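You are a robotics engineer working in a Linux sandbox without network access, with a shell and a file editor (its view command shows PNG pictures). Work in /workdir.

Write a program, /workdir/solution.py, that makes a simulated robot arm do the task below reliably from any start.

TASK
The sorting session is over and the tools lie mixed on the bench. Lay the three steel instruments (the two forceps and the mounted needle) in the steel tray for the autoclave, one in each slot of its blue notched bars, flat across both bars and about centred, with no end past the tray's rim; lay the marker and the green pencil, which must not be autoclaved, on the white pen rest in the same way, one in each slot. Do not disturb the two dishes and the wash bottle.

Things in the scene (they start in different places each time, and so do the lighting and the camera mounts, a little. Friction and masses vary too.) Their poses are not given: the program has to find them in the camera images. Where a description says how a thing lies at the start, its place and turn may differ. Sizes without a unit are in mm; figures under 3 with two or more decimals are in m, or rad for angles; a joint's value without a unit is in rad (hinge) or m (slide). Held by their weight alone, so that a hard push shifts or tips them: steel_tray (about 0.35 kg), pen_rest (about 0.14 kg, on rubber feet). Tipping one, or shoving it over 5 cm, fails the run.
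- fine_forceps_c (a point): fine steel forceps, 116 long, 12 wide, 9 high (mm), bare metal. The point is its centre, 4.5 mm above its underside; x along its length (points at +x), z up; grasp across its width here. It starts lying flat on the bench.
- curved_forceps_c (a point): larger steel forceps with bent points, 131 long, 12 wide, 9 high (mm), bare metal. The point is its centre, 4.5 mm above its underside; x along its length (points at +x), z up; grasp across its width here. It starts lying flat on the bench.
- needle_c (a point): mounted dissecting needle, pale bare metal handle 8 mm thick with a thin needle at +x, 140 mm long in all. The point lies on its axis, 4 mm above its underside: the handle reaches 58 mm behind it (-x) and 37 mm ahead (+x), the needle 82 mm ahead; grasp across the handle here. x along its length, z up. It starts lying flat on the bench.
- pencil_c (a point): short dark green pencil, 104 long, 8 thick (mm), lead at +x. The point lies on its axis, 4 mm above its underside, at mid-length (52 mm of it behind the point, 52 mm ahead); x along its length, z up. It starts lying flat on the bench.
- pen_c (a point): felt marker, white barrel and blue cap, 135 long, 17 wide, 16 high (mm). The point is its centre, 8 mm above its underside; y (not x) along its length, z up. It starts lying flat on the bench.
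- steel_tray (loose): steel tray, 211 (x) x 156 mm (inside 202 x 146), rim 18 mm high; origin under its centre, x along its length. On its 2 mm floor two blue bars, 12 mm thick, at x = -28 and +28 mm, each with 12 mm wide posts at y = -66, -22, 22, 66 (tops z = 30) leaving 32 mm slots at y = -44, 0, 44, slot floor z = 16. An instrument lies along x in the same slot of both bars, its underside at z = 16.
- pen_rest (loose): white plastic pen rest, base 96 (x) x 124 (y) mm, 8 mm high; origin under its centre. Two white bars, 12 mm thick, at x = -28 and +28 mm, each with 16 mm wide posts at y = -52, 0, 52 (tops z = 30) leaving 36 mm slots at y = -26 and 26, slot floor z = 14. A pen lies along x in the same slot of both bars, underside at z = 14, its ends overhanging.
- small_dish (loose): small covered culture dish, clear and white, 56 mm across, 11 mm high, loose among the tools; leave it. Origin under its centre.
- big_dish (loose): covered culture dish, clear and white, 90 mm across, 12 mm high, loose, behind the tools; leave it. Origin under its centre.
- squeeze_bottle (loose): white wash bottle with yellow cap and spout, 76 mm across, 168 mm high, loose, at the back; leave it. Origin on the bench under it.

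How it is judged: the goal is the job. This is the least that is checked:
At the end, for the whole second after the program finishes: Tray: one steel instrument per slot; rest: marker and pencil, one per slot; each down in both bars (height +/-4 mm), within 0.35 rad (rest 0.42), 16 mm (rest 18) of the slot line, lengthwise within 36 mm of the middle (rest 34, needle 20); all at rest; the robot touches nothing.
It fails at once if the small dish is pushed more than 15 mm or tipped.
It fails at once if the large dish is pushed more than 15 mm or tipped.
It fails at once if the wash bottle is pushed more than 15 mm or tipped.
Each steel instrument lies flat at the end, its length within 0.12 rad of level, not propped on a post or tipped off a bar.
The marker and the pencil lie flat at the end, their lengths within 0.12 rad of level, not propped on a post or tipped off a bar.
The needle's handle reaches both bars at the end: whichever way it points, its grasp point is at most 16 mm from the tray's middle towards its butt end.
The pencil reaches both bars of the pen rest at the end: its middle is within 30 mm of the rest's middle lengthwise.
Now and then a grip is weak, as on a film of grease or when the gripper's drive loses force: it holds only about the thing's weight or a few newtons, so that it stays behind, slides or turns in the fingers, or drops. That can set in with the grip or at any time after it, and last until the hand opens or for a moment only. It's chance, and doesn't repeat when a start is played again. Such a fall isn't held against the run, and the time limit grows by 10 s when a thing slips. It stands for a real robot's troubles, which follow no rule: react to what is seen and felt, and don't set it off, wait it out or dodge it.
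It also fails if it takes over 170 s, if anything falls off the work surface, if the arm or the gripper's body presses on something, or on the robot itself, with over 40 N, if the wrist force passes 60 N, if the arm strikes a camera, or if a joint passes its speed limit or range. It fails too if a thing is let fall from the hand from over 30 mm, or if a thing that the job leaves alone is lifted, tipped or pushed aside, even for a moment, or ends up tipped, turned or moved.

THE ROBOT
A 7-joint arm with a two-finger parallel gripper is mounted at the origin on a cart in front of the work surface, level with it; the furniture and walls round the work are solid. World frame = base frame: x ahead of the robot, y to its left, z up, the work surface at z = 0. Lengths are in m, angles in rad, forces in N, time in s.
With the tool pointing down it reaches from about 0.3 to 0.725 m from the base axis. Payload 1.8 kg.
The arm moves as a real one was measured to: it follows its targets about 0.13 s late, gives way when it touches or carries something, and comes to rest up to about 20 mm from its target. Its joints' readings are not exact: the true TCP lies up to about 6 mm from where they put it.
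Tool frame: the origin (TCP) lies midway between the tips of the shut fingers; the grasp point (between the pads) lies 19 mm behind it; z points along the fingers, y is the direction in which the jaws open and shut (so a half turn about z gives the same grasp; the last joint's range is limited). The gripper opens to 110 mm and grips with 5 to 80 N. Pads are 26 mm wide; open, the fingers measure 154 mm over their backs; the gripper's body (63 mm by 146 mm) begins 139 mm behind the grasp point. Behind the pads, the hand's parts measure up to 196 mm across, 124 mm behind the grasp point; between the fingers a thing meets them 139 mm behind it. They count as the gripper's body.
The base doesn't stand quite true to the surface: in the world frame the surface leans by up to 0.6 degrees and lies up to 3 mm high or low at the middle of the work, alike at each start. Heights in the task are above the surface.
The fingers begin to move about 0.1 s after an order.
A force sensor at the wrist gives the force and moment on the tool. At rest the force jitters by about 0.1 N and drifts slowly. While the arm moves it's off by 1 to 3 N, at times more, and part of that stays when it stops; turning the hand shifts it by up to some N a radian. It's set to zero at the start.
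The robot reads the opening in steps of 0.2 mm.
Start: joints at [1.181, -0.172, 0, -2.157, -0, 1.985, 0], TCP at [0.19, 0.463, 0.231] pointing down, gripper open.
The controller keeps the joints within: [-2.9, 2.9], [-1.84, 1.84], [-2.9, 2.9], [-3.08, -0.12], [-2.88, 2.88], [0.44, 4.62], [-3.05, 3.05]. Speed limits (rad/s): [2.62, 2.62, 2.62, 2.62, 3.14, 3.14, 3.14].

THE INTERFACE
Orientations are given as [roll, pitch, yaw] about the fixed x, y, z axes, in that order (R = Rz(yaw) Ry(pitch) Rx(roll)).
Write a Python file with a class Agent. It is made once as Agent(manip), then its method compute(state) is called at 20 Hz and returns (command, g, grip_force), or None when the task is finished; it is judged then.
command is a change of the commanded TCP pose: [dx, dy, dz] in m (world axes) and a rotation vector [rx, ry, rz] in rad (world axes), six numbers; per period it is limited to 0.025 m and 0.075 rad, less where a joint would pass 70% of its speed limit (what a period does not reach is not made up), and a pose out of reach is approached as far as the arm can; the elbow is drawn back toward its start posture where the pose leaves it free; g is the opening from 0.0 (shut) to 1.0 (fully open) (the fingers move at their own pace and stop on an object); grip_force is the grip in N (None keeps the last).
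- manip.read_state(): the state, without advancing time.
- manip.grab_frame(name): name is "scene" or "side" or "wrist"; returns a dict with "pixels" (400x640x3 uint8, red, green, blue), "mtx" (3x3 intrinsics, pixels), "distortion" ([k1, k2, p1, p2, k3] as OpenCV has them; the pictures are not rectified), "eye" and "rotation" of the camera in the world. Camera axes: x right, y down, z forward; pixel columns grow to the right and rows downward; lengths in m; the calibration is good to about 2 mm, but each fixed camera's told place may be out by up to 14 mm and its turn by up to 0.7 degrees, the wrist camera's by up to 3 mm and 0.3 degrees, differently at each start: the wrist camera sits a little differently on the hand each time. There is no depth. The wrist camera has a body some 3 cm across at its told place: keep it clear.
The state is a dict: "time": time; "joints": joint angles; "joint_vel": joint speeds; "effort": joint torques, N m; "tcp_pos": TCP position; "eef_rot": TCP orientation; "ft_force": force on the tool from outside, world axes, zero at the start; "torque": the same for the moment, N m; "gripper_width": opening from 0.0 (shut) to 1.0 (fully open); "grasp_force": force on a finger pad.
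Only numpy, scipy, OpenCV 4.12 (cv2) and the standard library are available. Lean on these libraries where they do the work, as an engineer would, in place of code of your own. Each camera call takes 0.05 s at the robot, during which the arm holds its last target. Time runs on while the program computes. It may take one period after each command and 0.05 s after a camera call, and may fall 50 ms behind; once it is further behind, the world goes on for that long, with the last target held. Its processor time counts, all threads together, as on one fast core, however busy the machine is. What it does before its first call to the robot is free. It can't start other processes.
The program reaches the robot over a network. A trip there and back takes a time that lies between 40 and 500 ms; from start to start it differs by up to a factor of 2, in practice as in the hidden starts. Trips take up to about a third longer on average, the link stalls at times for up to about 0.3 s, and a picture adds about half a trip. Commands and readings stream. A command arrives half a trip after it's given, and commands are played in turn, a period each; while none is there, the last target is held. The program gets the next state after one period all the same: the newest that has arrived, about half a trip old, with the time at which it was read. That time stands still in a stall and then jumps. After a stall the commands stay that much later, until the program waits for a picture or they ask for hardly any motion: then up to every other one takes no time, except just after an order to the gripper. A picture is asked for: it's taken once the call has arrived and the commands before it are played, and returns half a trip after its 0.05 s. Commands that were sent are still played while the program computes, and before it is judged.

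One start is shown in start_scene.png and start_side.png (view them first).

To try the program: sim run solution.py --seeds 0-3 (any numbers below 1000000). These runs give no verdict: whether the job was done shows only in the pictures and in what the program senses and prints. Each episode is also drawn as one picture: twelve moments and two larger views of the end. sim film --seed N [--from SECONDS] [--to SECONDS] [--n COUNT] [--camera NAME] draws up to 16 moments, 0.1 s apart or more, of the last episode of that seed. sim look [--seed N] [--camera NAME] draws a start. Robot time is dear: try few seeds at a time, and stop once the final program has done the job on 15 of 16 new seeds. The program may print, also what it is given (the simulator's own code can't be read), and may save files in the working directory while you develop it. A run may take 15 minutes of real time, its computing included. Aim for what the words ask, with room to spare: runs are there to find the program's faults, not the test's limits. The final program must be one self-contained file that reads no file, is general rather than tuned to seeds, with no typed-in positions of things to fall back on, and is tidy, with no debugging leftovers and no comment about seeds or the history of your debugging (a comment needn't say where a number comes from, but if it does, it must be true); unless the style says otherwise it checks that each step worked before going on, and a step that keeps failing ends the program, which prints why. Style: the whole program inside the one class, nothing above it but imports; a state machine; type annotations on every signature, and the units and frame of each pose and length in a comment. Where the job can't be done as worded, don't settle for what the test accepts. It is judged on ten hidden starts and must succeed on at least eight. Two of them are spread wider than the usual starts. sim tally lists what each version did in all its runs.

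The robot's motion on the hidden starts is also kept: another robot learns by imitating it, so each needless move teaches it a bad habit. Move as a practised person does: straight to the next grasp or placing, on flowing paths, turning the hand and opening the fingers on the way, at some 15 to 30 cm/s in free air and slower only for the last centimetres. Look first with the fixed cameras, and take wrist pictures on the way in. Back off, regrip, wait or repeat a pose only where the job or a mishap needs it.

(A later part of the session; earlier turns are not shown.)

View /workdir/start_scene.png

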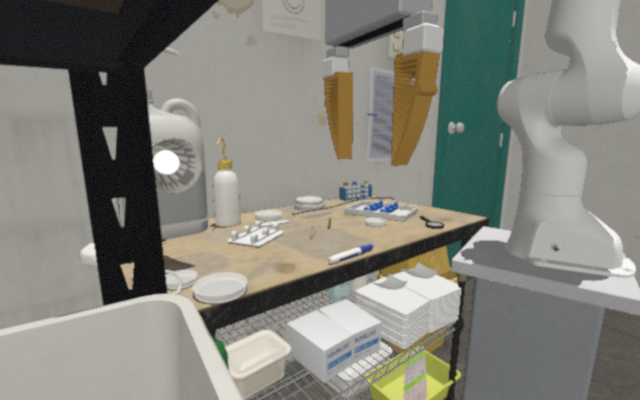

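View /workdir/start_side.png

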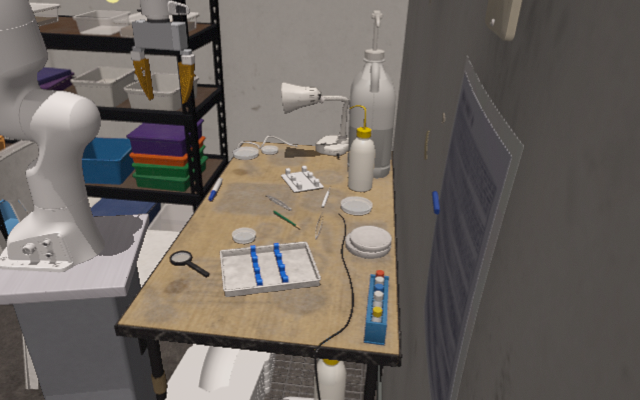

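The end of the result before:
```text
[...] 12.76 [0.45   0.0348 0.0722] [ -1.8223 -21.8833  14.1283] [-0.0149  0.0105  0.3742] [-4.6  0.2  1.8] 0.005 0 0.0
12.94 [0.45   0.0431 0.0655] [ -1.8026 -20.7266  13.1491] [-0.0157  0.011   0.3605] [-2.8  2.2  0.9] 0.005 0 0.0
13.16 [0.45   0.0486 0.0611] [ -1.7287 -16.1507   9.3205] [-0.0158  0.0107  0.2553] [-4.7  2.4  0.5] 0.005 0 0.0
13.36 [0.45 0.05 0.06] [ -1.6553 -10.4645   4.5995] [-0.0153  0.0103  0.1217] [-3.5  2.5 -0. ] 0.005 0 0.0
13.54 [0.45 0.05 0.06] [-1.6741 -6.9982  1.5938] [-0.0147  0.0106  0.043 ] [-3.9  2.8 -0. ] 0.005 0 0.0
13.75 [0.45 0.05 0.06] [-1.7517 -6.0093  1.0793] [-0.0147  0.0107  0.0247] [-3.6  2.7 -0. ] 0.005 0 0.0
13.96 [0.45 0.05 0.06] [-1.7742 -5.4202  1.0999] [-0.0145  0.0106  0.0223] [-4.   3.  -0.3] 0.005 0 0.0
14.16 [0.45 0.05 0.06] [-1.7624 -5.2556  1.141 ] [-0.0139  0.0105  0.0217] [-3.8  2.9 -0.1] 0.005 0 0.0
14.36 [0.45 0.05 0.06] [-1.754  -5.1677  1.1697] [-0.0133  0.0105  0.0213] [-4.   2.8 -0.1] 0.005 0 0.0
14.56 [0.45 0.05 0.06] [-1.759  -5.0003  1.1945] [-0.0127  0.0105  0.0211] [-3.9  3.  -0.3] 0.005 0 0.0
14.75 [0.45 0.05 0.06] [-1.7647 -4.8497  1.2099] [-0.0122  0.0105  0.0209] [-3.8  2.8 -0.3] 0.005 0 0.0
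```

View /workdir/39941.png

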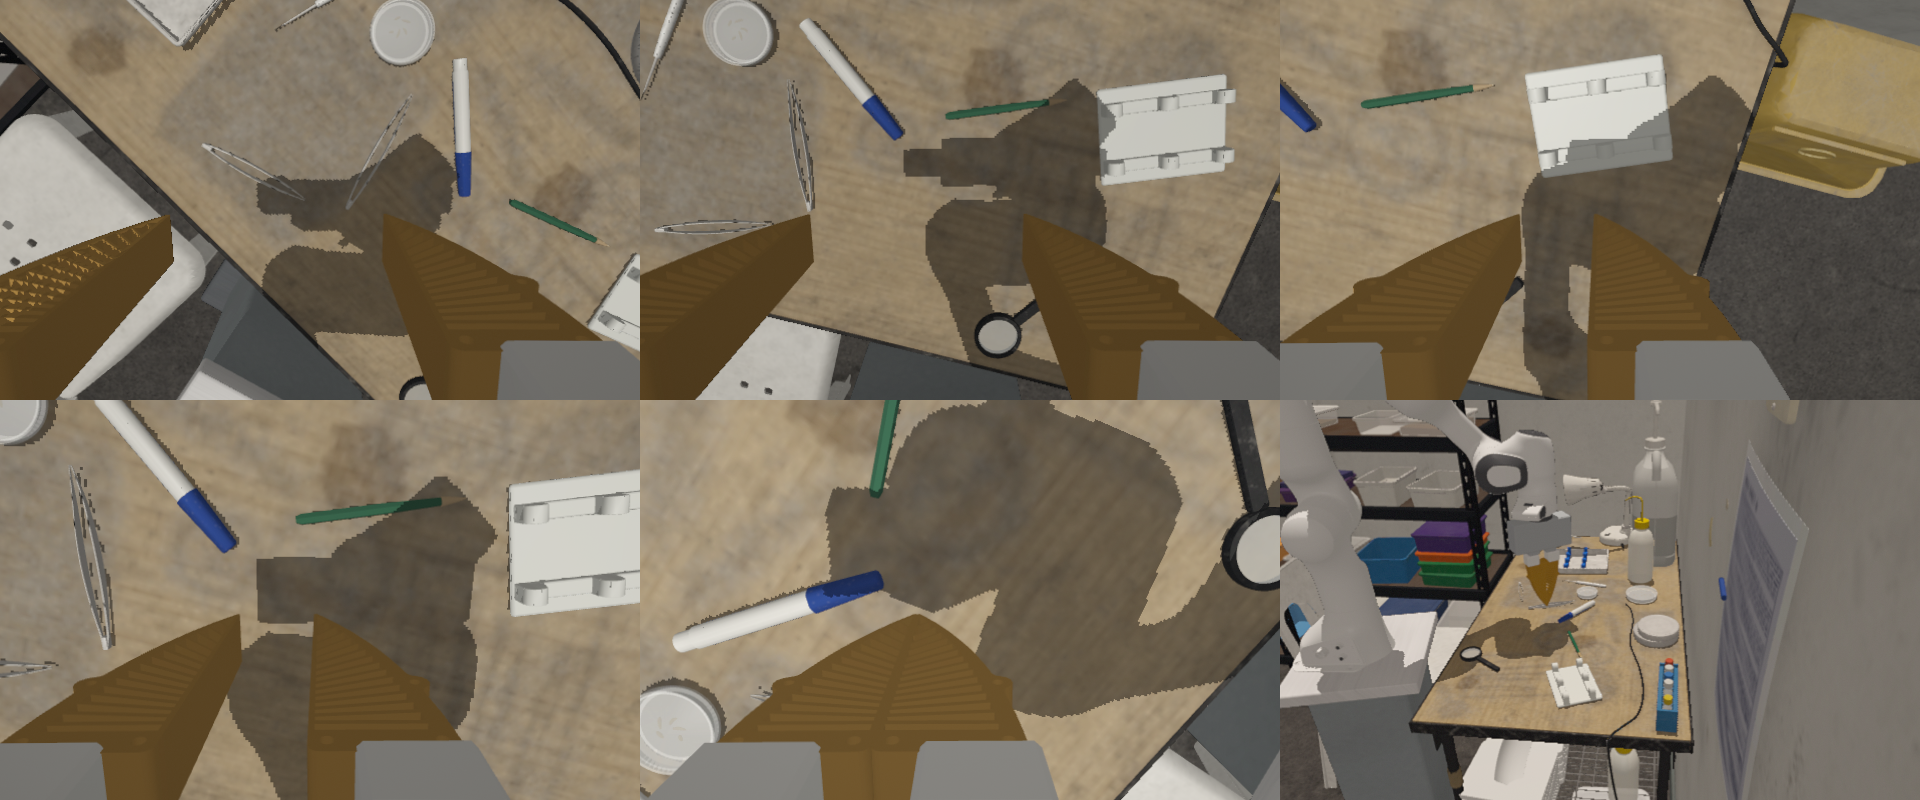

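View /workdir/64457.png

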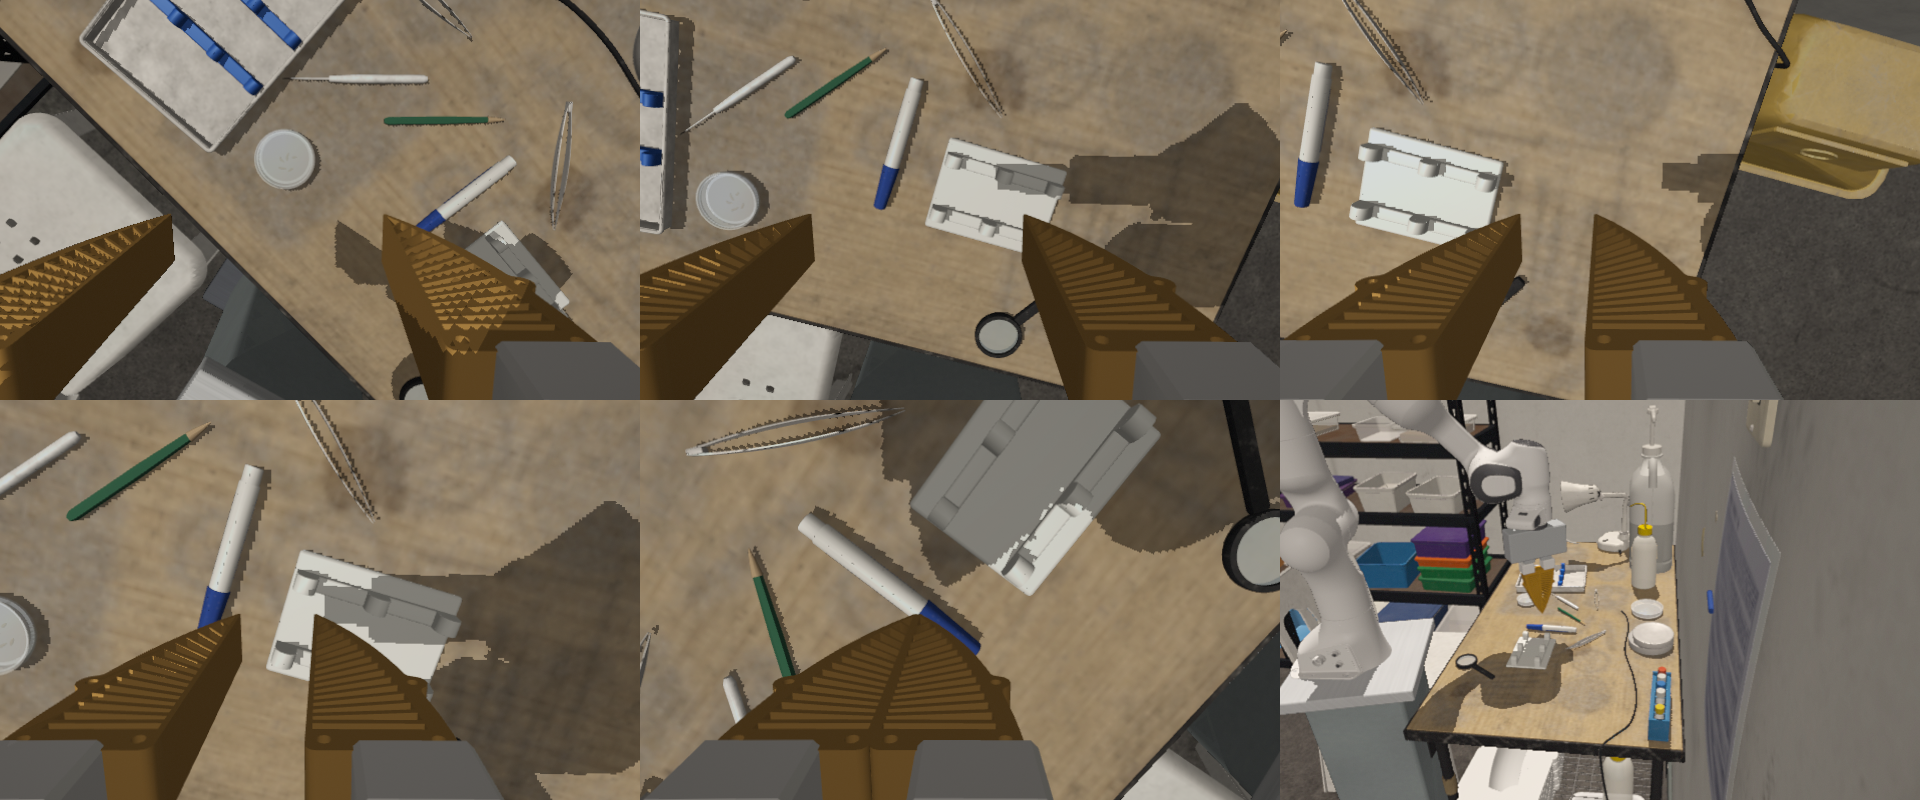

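```bash
cd /workdir; cat > probe2.py <<'E'
import pickle
class Agent:
    def __init__(s,m): s.m=m
    def compute(s,st):
        f={n:s.m.grab_frame(n) for n in ('side','wrist')}
        k=int(f['side']['pixels'].sum()%100000); print(k)
        pickle.dump(f,open('data/start_%05d.pkl'%k,'wb'))
E
sim run probe2.py --seeds 3-14 | grep -v peaks | tr '\n' ' ' | cut -c1-700
cat > an2.py <<'E'
import pickle,glob,numpy as np,cv2
from scipy.spatial.transform import Rotation as R
def proj(f,P):
    q=(P-f['eye'])@R.from_euler('xyz',f['rotation']).as_matrix(); u=q[...,:2]/q[...,2:]; u=u*(1+f['distortion'][0]*(u**2).sum(-1,keepdims=True)); K=np.array(f['mtx'])
    return (u*K[0,0]+K[:2,2]).astype(np.float32)
def rect(f,img,z=0.004,res=.0015,box=(.2,.85,-.45,.5)):
    X,Y=np.meshgrid(np.arange(box[0],box[1],res),np.arange(box[3],box[2],-res))
    return cv2.remap(img,proj(f,np.dstack([X,Y,X*0+z])),None,cv2.INTER_LINEAR)
def chroma(f):
    L=np.log(f['pixels'].astype(np.float32)+4); return np.clip((L[...,2]-L[...,0]+.7)*300,0,255).astype(np.uint8)
if __name__=='__main__':
    fs=[pickle.load(open(fn,'rb'))['side'] for fn in sorted(glob.glob('data/start_*'))]
    a=[rect(f,f['pixels'][...,::-1]) for f in fs]
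    cv2.imwrite('m.png',np.vstack([np.hstack(a[i:i+4]) for i in (0,4,8)]))
    a=[rect(f,chroma(f)) for f in fs]
    cv2.imwrite('m2.png',np.vstack([np.hstack(a[i:i+4]) for i in (0,4)]))
    w=[]
    for fn in sorted(glob.glob('data/probe_*')):
        fr,_=pickle.load(open(fn,'rb')); w.append(np.hstack([chroma(fr[i][1]) for i in (3,4,7)]))
    cv2.imwrite('m3.png',np.vstack(w))
E
python3 an2.py
```

View /workdir/m.png

View /workdir/m2.png

View /workdir/m3.png

```text
seed 3: ran (1.77 s)   printed:     34480 seed 4: ran (1.69 s)   printed:     14856 seed 5: ran (2.1 s)   printed:     34539 seed 6: ran (1.75 s)   printed:     30823 seed 7: ran (1.84 s)   printed:     94464 seed 8: ran (1.74 s)   printed:     43068 seed 9: ran (1.66 s)   printed:     80587 seed 10: ran (1.7 s)   printed:     53261 seed 11: ran (1.78 s)   printed:     23664 seed 12: ran (1.67 s)   printed:     89351 seed 13: ran (1.82 s)   printed:     90247 seed 14: ran (1.9 s)   printed:     58505 12 run
```

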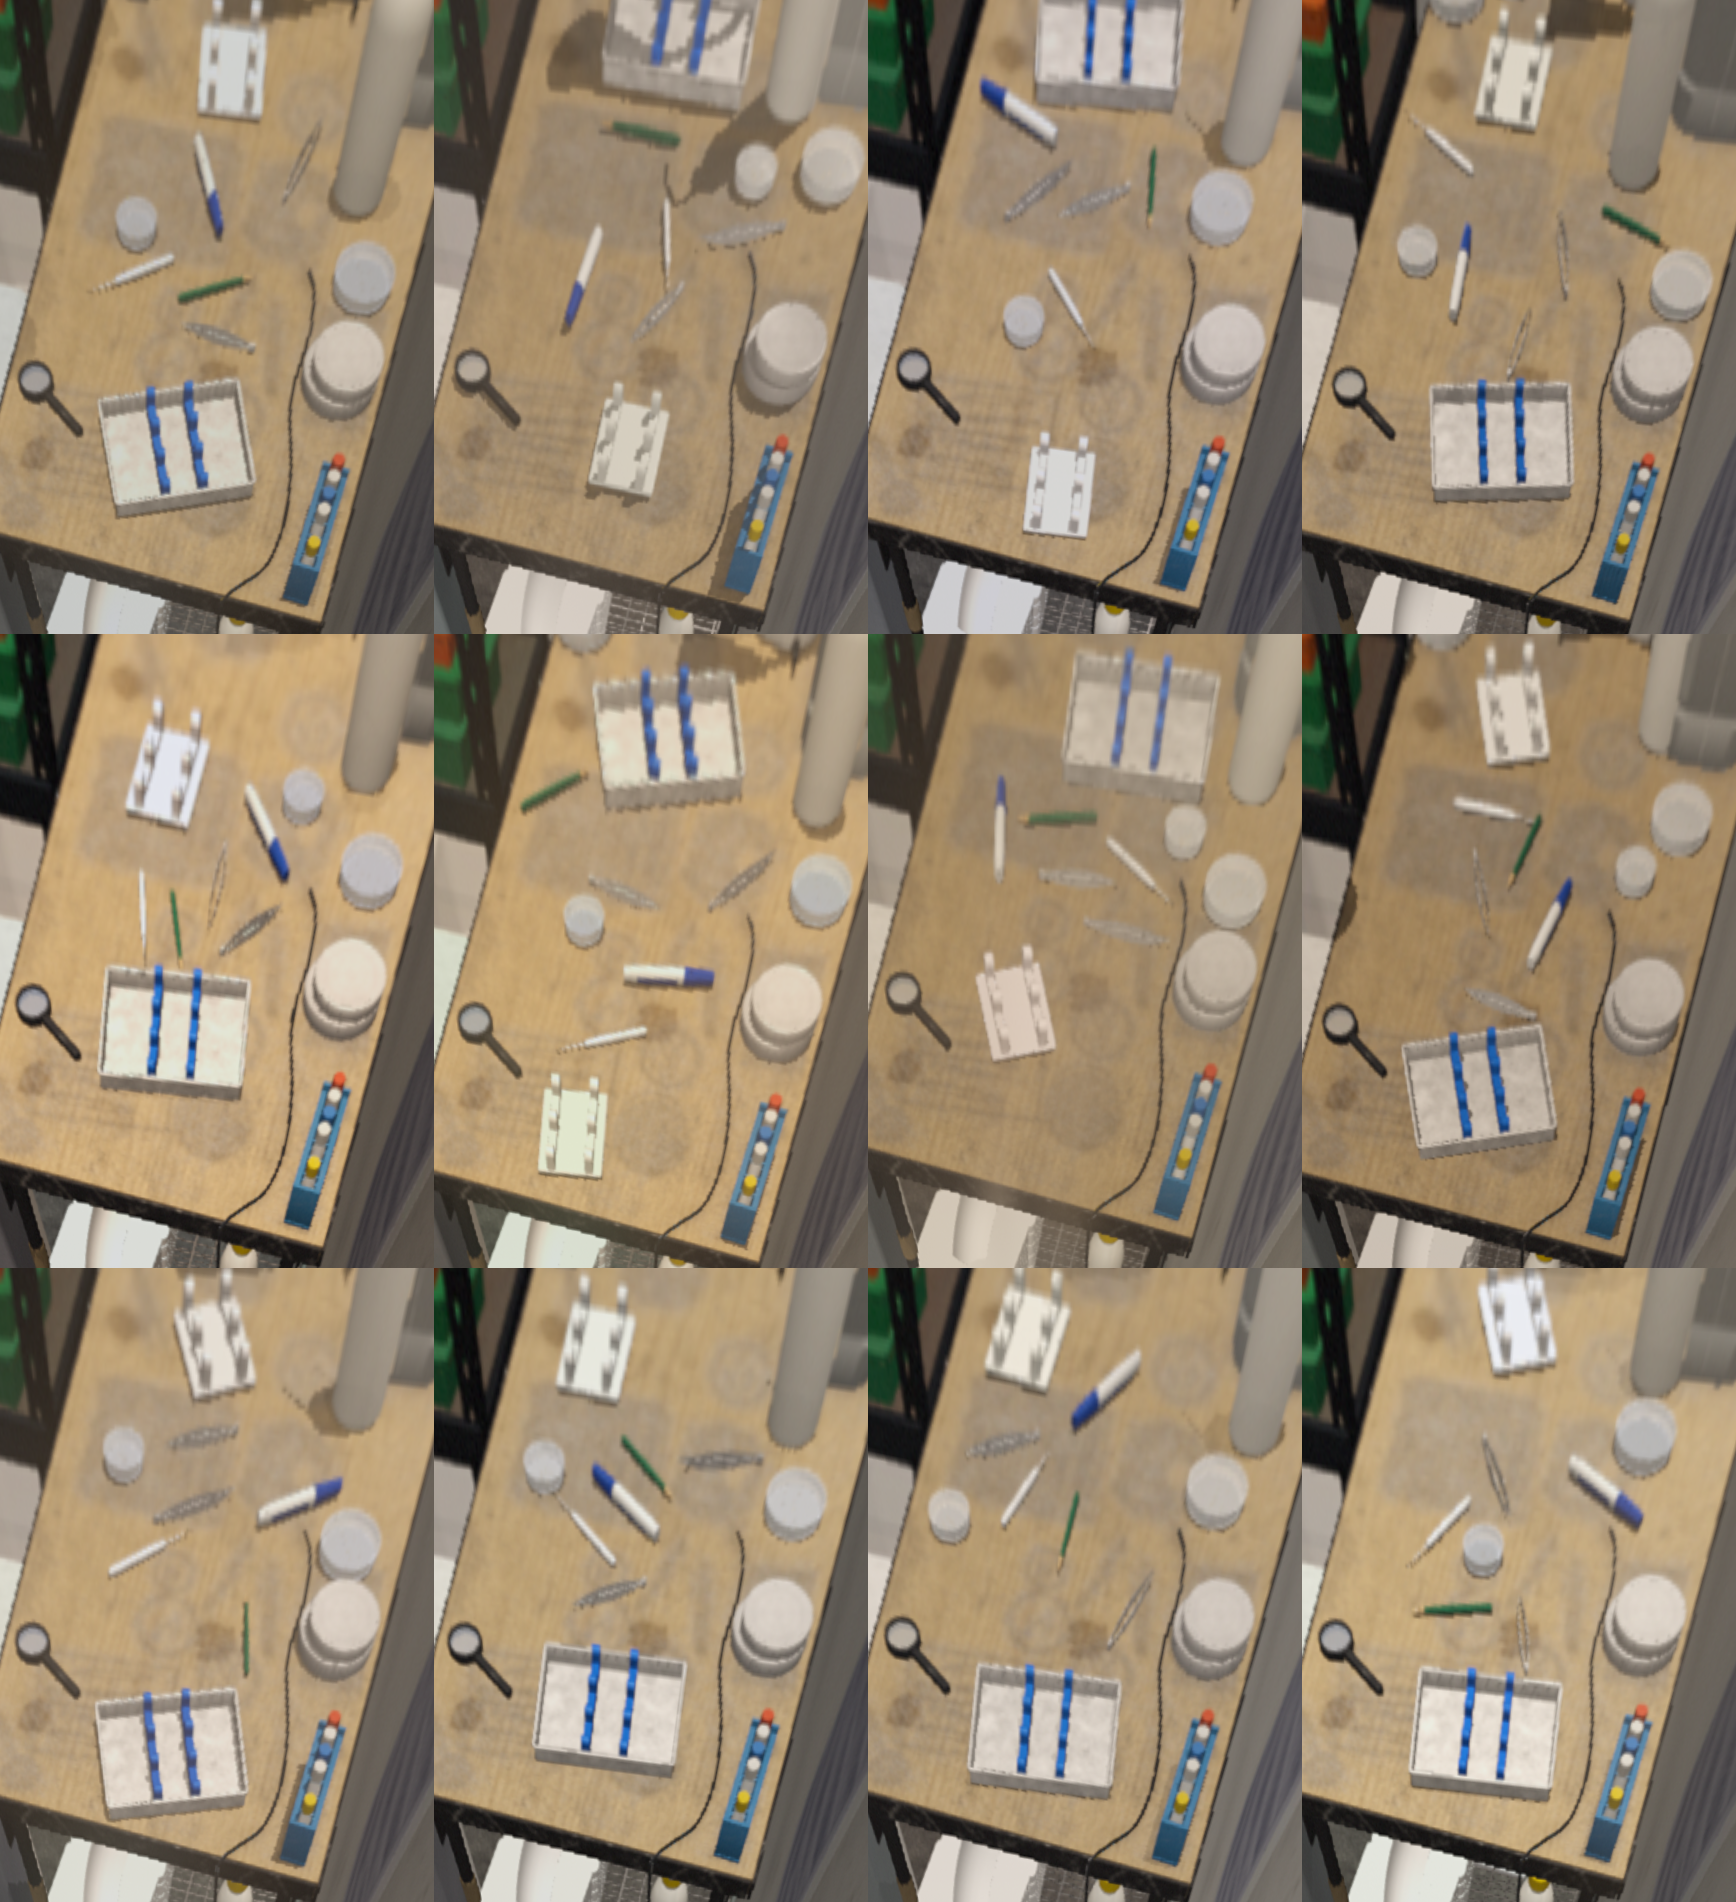

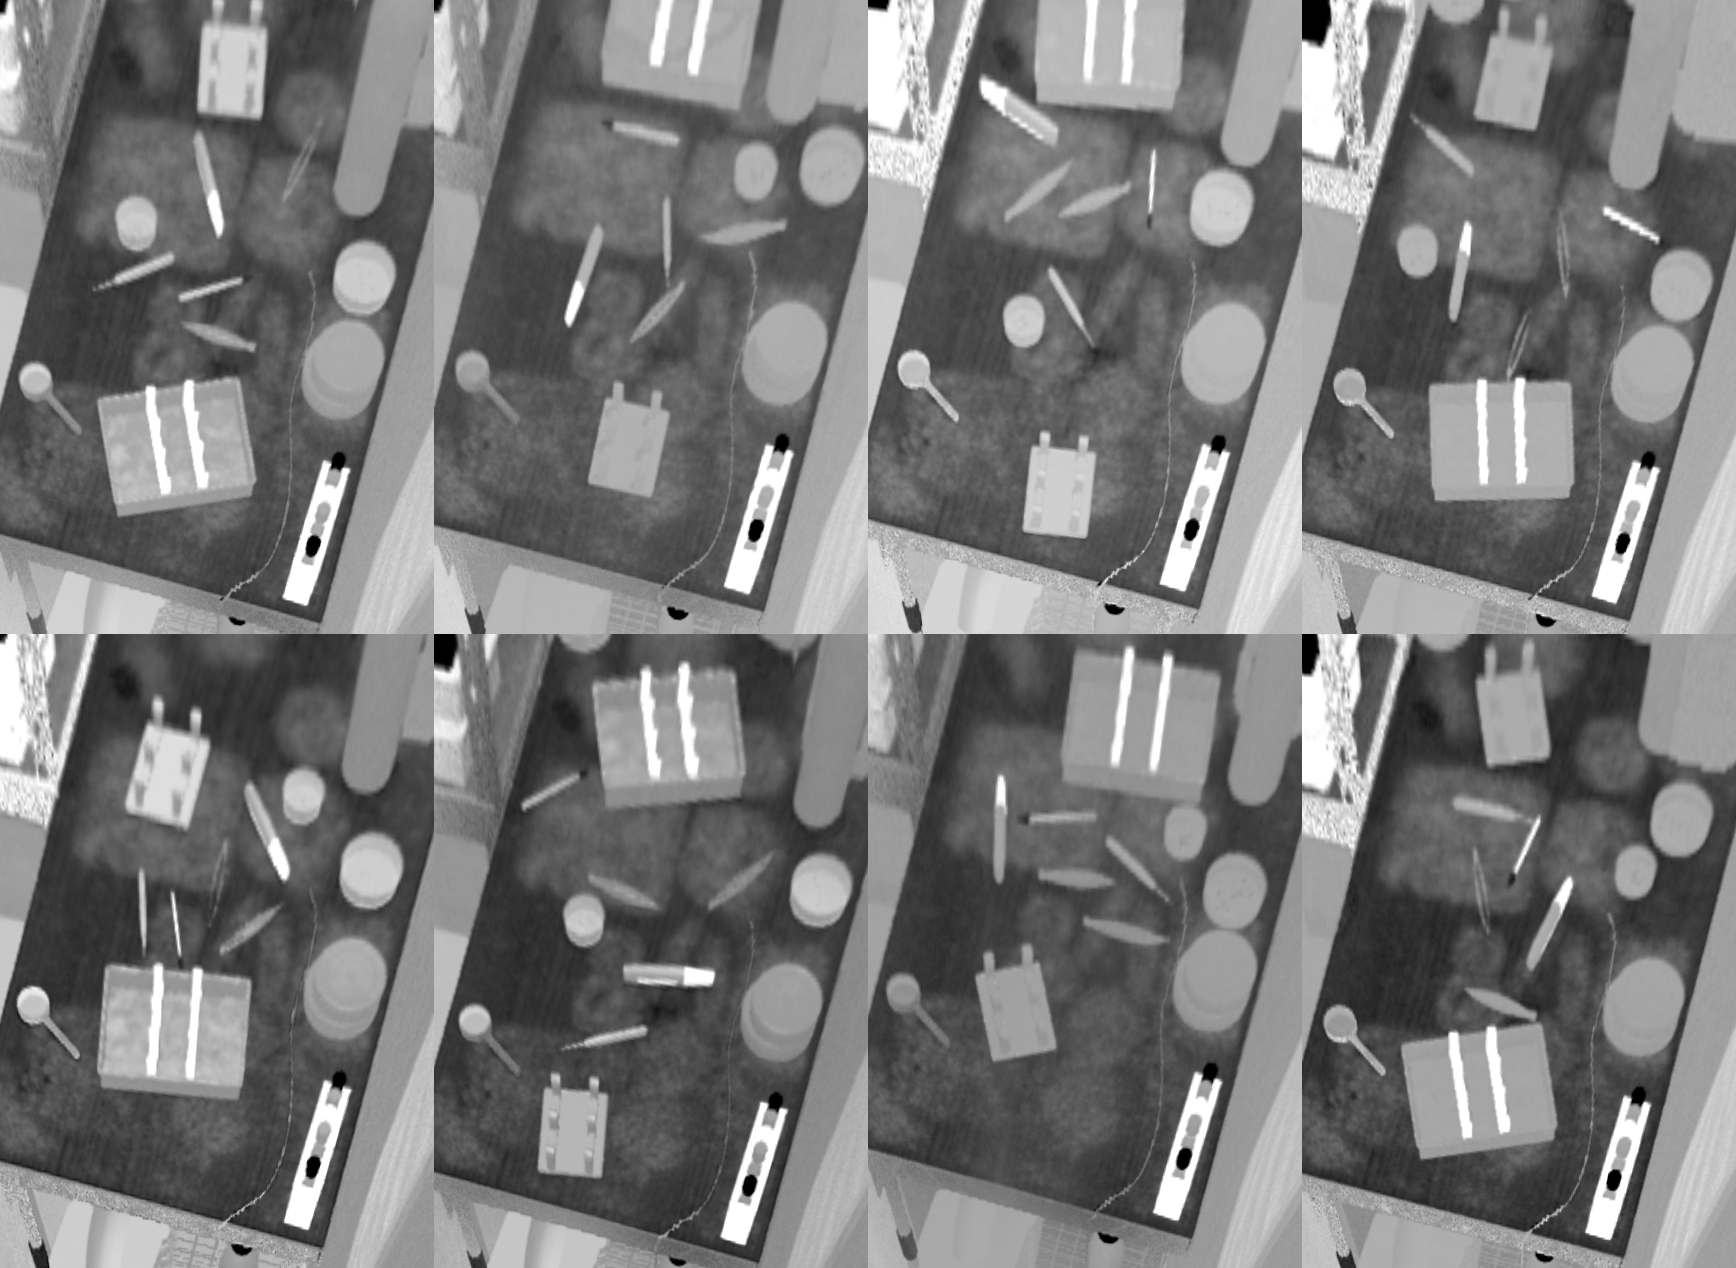

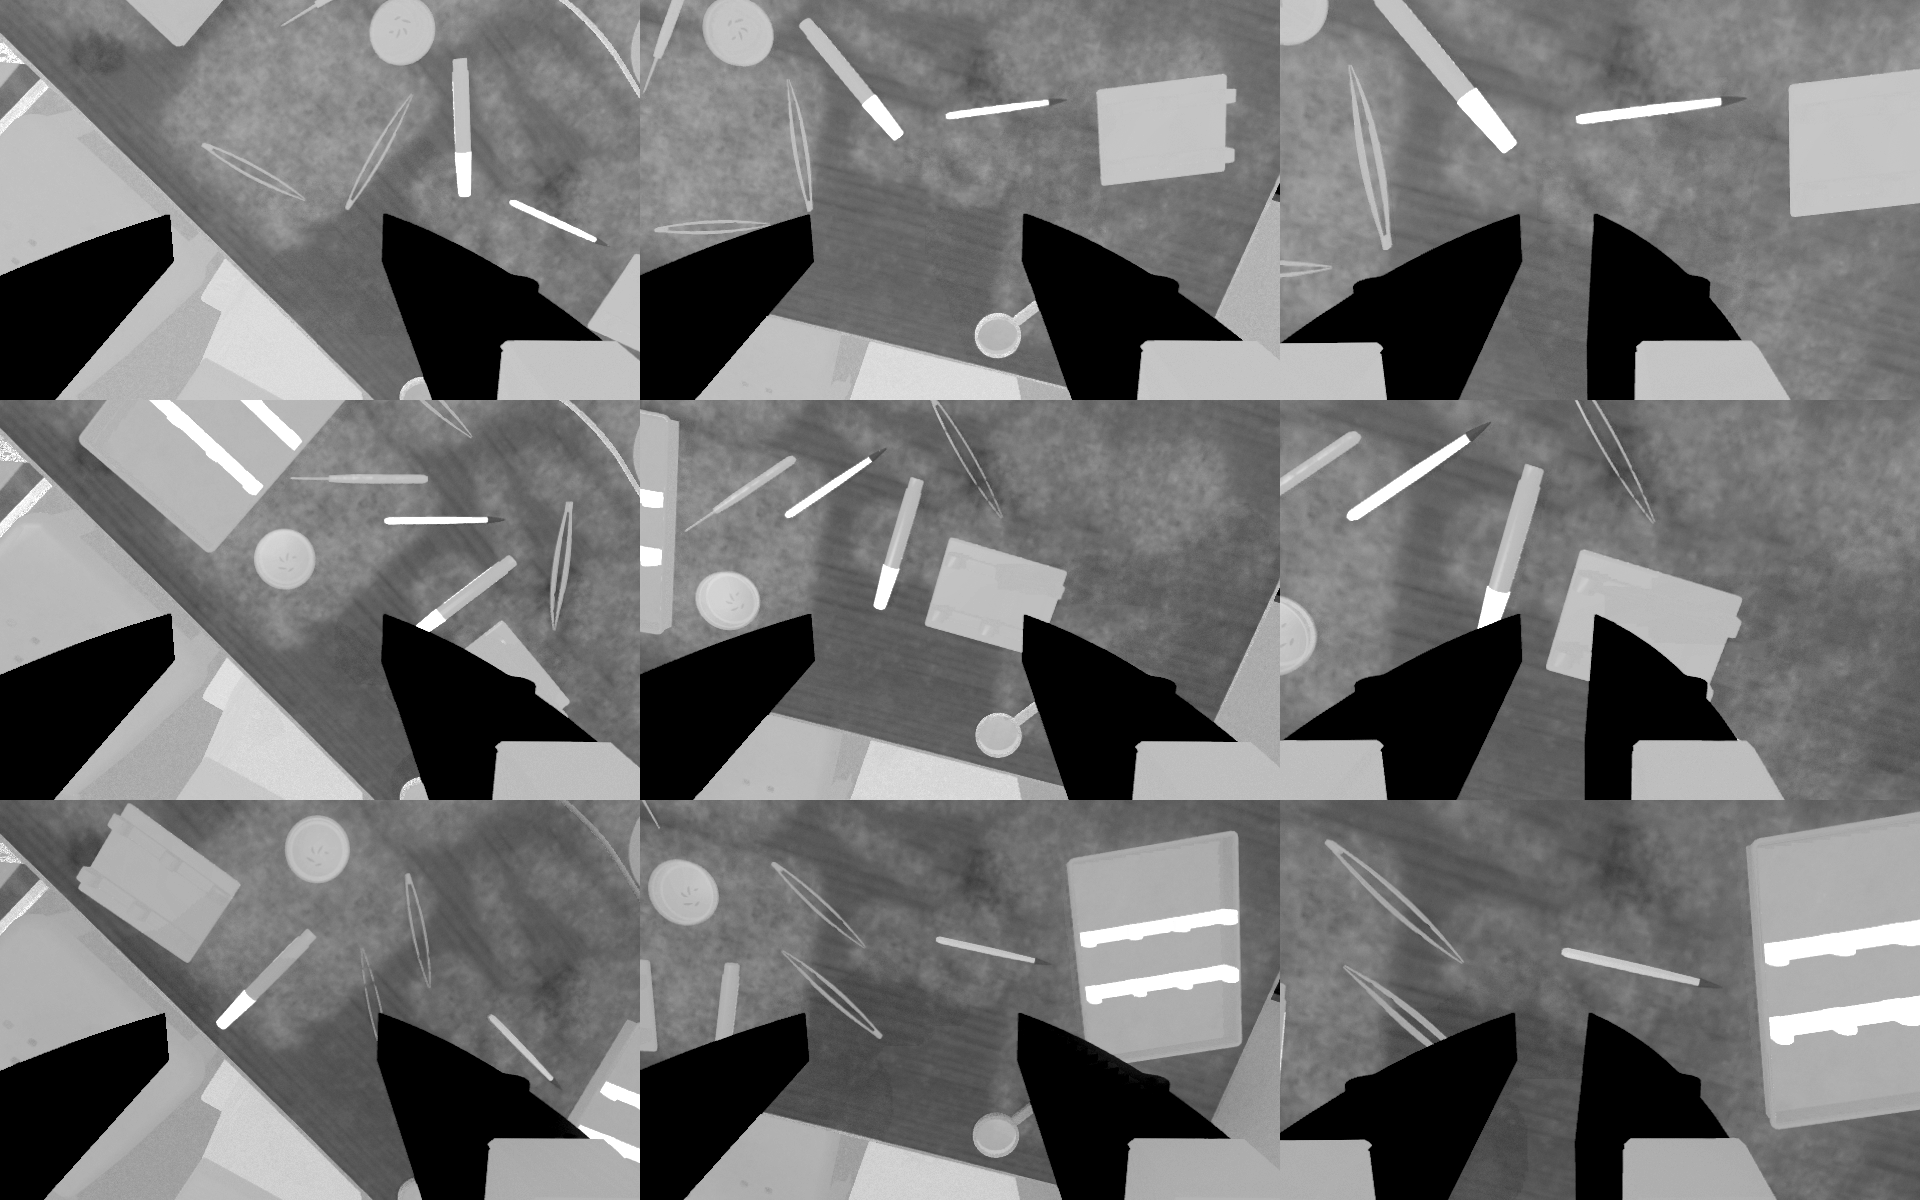

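```bash
cd /workdir; cat > an3.py <<'E'
from an2 import *
np.set_printoptions(precision=4,suppress=True,linewidth=160)
def ray(f,uv):
    u=cv2.undistortPoints(np.array([[uv]],float),np.array(f['mtx']),np.array(f['distortion']))[0,0]
    return R.from_euler('xyz',f['rotation']).apply([*u,1])
def back(f,uv,z):
    d=ray(f,uv); return f['eye']+d*(z-f['eye'][2])/d[2]
A,B,C=[pickle.load(open(fn,'rb'))[0] for fn in sorted(glob.glob('data/probe_*'))]
out=[]
for f,a,b,z in [(A[3][1],(203,145),(304,199),.004),(A[3][1],(347,208),(412,95),.004),(A[7][1],(107,249),(71,66),.004),(C[7][1],(47,41),(183,162),.004),(B[3][1],(428,79),(291,78),.004),(B[7][1],(68,119),(211,22),.004),(A[3][1],(460,58),(465,196),.008),(B[3][1],(570,102),(553,229),.004)]:
    p,q=back(f,a,z),back(f,b,z); L=np.linalg.norm(q-p); print(L,(p+q)/2); u=(q-p)/L; v=np.array([-u[1],u[0],0])
    X,Y=np.meshgrid(np.arange(-80,80,.2)/1e3,np.arange(-16,16,.2)/1e3)
    m=proj(f,(p+q)/2+X[...,None]*u+Y[...,None]*v)
    o=np.hstack([cv2.remap(f['pixels'][...,::-1],m,None,cv2.INTER_CUBIC),cv2.cvtColor(cv2.remap(chroma(f),m,None,cv2.INTER_CUBIC),cv2.COLOR_GRAY2BGR)]); o[:8,::50]=(0,0,255); out.append(o)
cv2.imwrite('m.png',np.vstack(out))
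Rt=R.from_euler('xyz',[np.pi,.0008,1.181]); T=np.array([.18985,.46211,.2307]); res=[]
for fn in sorted(glob.glob('data/start_*')):
    f=pickle.load(open(fn,'rb'))['wrist']; L=np.log(f['pixels']+4.); m=((L[...,2]-L[...,0])<-.85).astype(np.uint8)
    n,lab,st,_=cv2.connectedComponentsWithStats(m); r=[]
    for k in sorted(np.argsort(-st[1:,4])[:2]+1,key=lambda k:st[k,0]):
        y,x=np.nonzero(lab==k); s=1 if x.mean()<280 else -1
        for sc in (s*x-y, s*x+.35*y):
            i=np.argmax(sc); d=Rt.inv().apply(ray(f,(x[i],y[i]))); e=Rt.inv().apply(f['eye']-T); r+=list((e-d*e[2]/d[2])[:2]*1e3)
    res.append(r); print(np.round(r,1), np.percentile((L[...,2]-L[...,0])[m>0],[50,95]))
print(np.mean(res,0))
def tri(f,a,g,b):
    d,e=ray(f,a),ray(g,b); t=np.linalg.lstsq(np.c_[d,-e],g['eye']-f['eye'],rcond=None)[0]; return f['eye']+d*t[0],g['eye']+e*t[1]
cv2.imwrite('m2.png',np.hstack([cv2.resize(A[9][1]['pixels'][:260,150:450,::-1],None,fx=3,fy=3,interpolation=cv2.INTER_CUBIC),cv2.resize(A[10][1]['pixels'][40:300,100:400,::-1],None,fx=3,fy=3,interpolation=cv2.INTER_CUBIC)]))
E
python3 an3.py
```

View /workdir/m.png

View /workdir/m2.png

```text
0.11609996899794599 [0.3787 0.2277 0.004 ]
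0.13133420668231452 [0.4641 0.1317 0.004 ]
0.13340583143417217 [0.4647 0.1366 0.004 ]
0.11815991243021928 [0.5065 0.1134 0.004 ]
0.1338079140452332 [0.5147 0.1889 0.004 ]
0.122287852129844 [0.5286 0.0975 0.004 ]
0.13697534835287625 [0.5289 0.0757 0.008 ]
0.13132860977990354 [ 0.5523 -0.0334  0.004 ]
[ -0.8 -78.3 -38.5 -80.3  11.1  57.9 -28.1  60.8] [-0.9383 -0.8668]
[  9.5 -54.  -15.4 -53.7   9.5  56.9 -99.7  85.5] [-0.9383 -0.8913]
[ 10.  -55.5 -15.4 -55.9  10.5  56.9 -21.8  58.9] [-0.9775 -0.9383]
[ 11.1 -56.4 -14.8 -56.4  11.1  55.8 -50.   68.1] [-0.9109 -0.8755]
[ 13.8 -54.7 -10.9 -54.5  13.8  56.2 -11.5  56. ] [-0.9491 -0.9019]
[  10.6  -56.5  -14.8  -56.9   10.    54.8 -101.    83.2] [-0.9893 -0.9502]
[  10.   -57.1  -15.4  -57.5   10.    53.2 -101.    81.5] [-0.9808 -0.9461]
[ -8.6 -84.3 -32.6 -71.2   2.9  62.3 -52.4  69.3] [-0.9305 -0.8615]
[ -23.3 -102.2  -46.8  -84.9    1.3   65.5  -31.    63. ] [-0.9316 -0.865 ]
[ 11.7 -56.9 -13.7 -56.8  11.6  55.3 -69.6  75. ] [-0.9287 -0.8979]
[-36.7 -92.5 -49.8 -86.8  10.5  58.9 -50.6  70.3] [-0.899  -0.8575]
[  10.6  -56.5  -15.4  -56.9   11.1   55.3 -101.    84.4] [-0.9765 -0.9295]
[  1.5014 -67.077  -23.6324 -64.3074   9.4494  57.4202 -59.8237  71.3324]
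```

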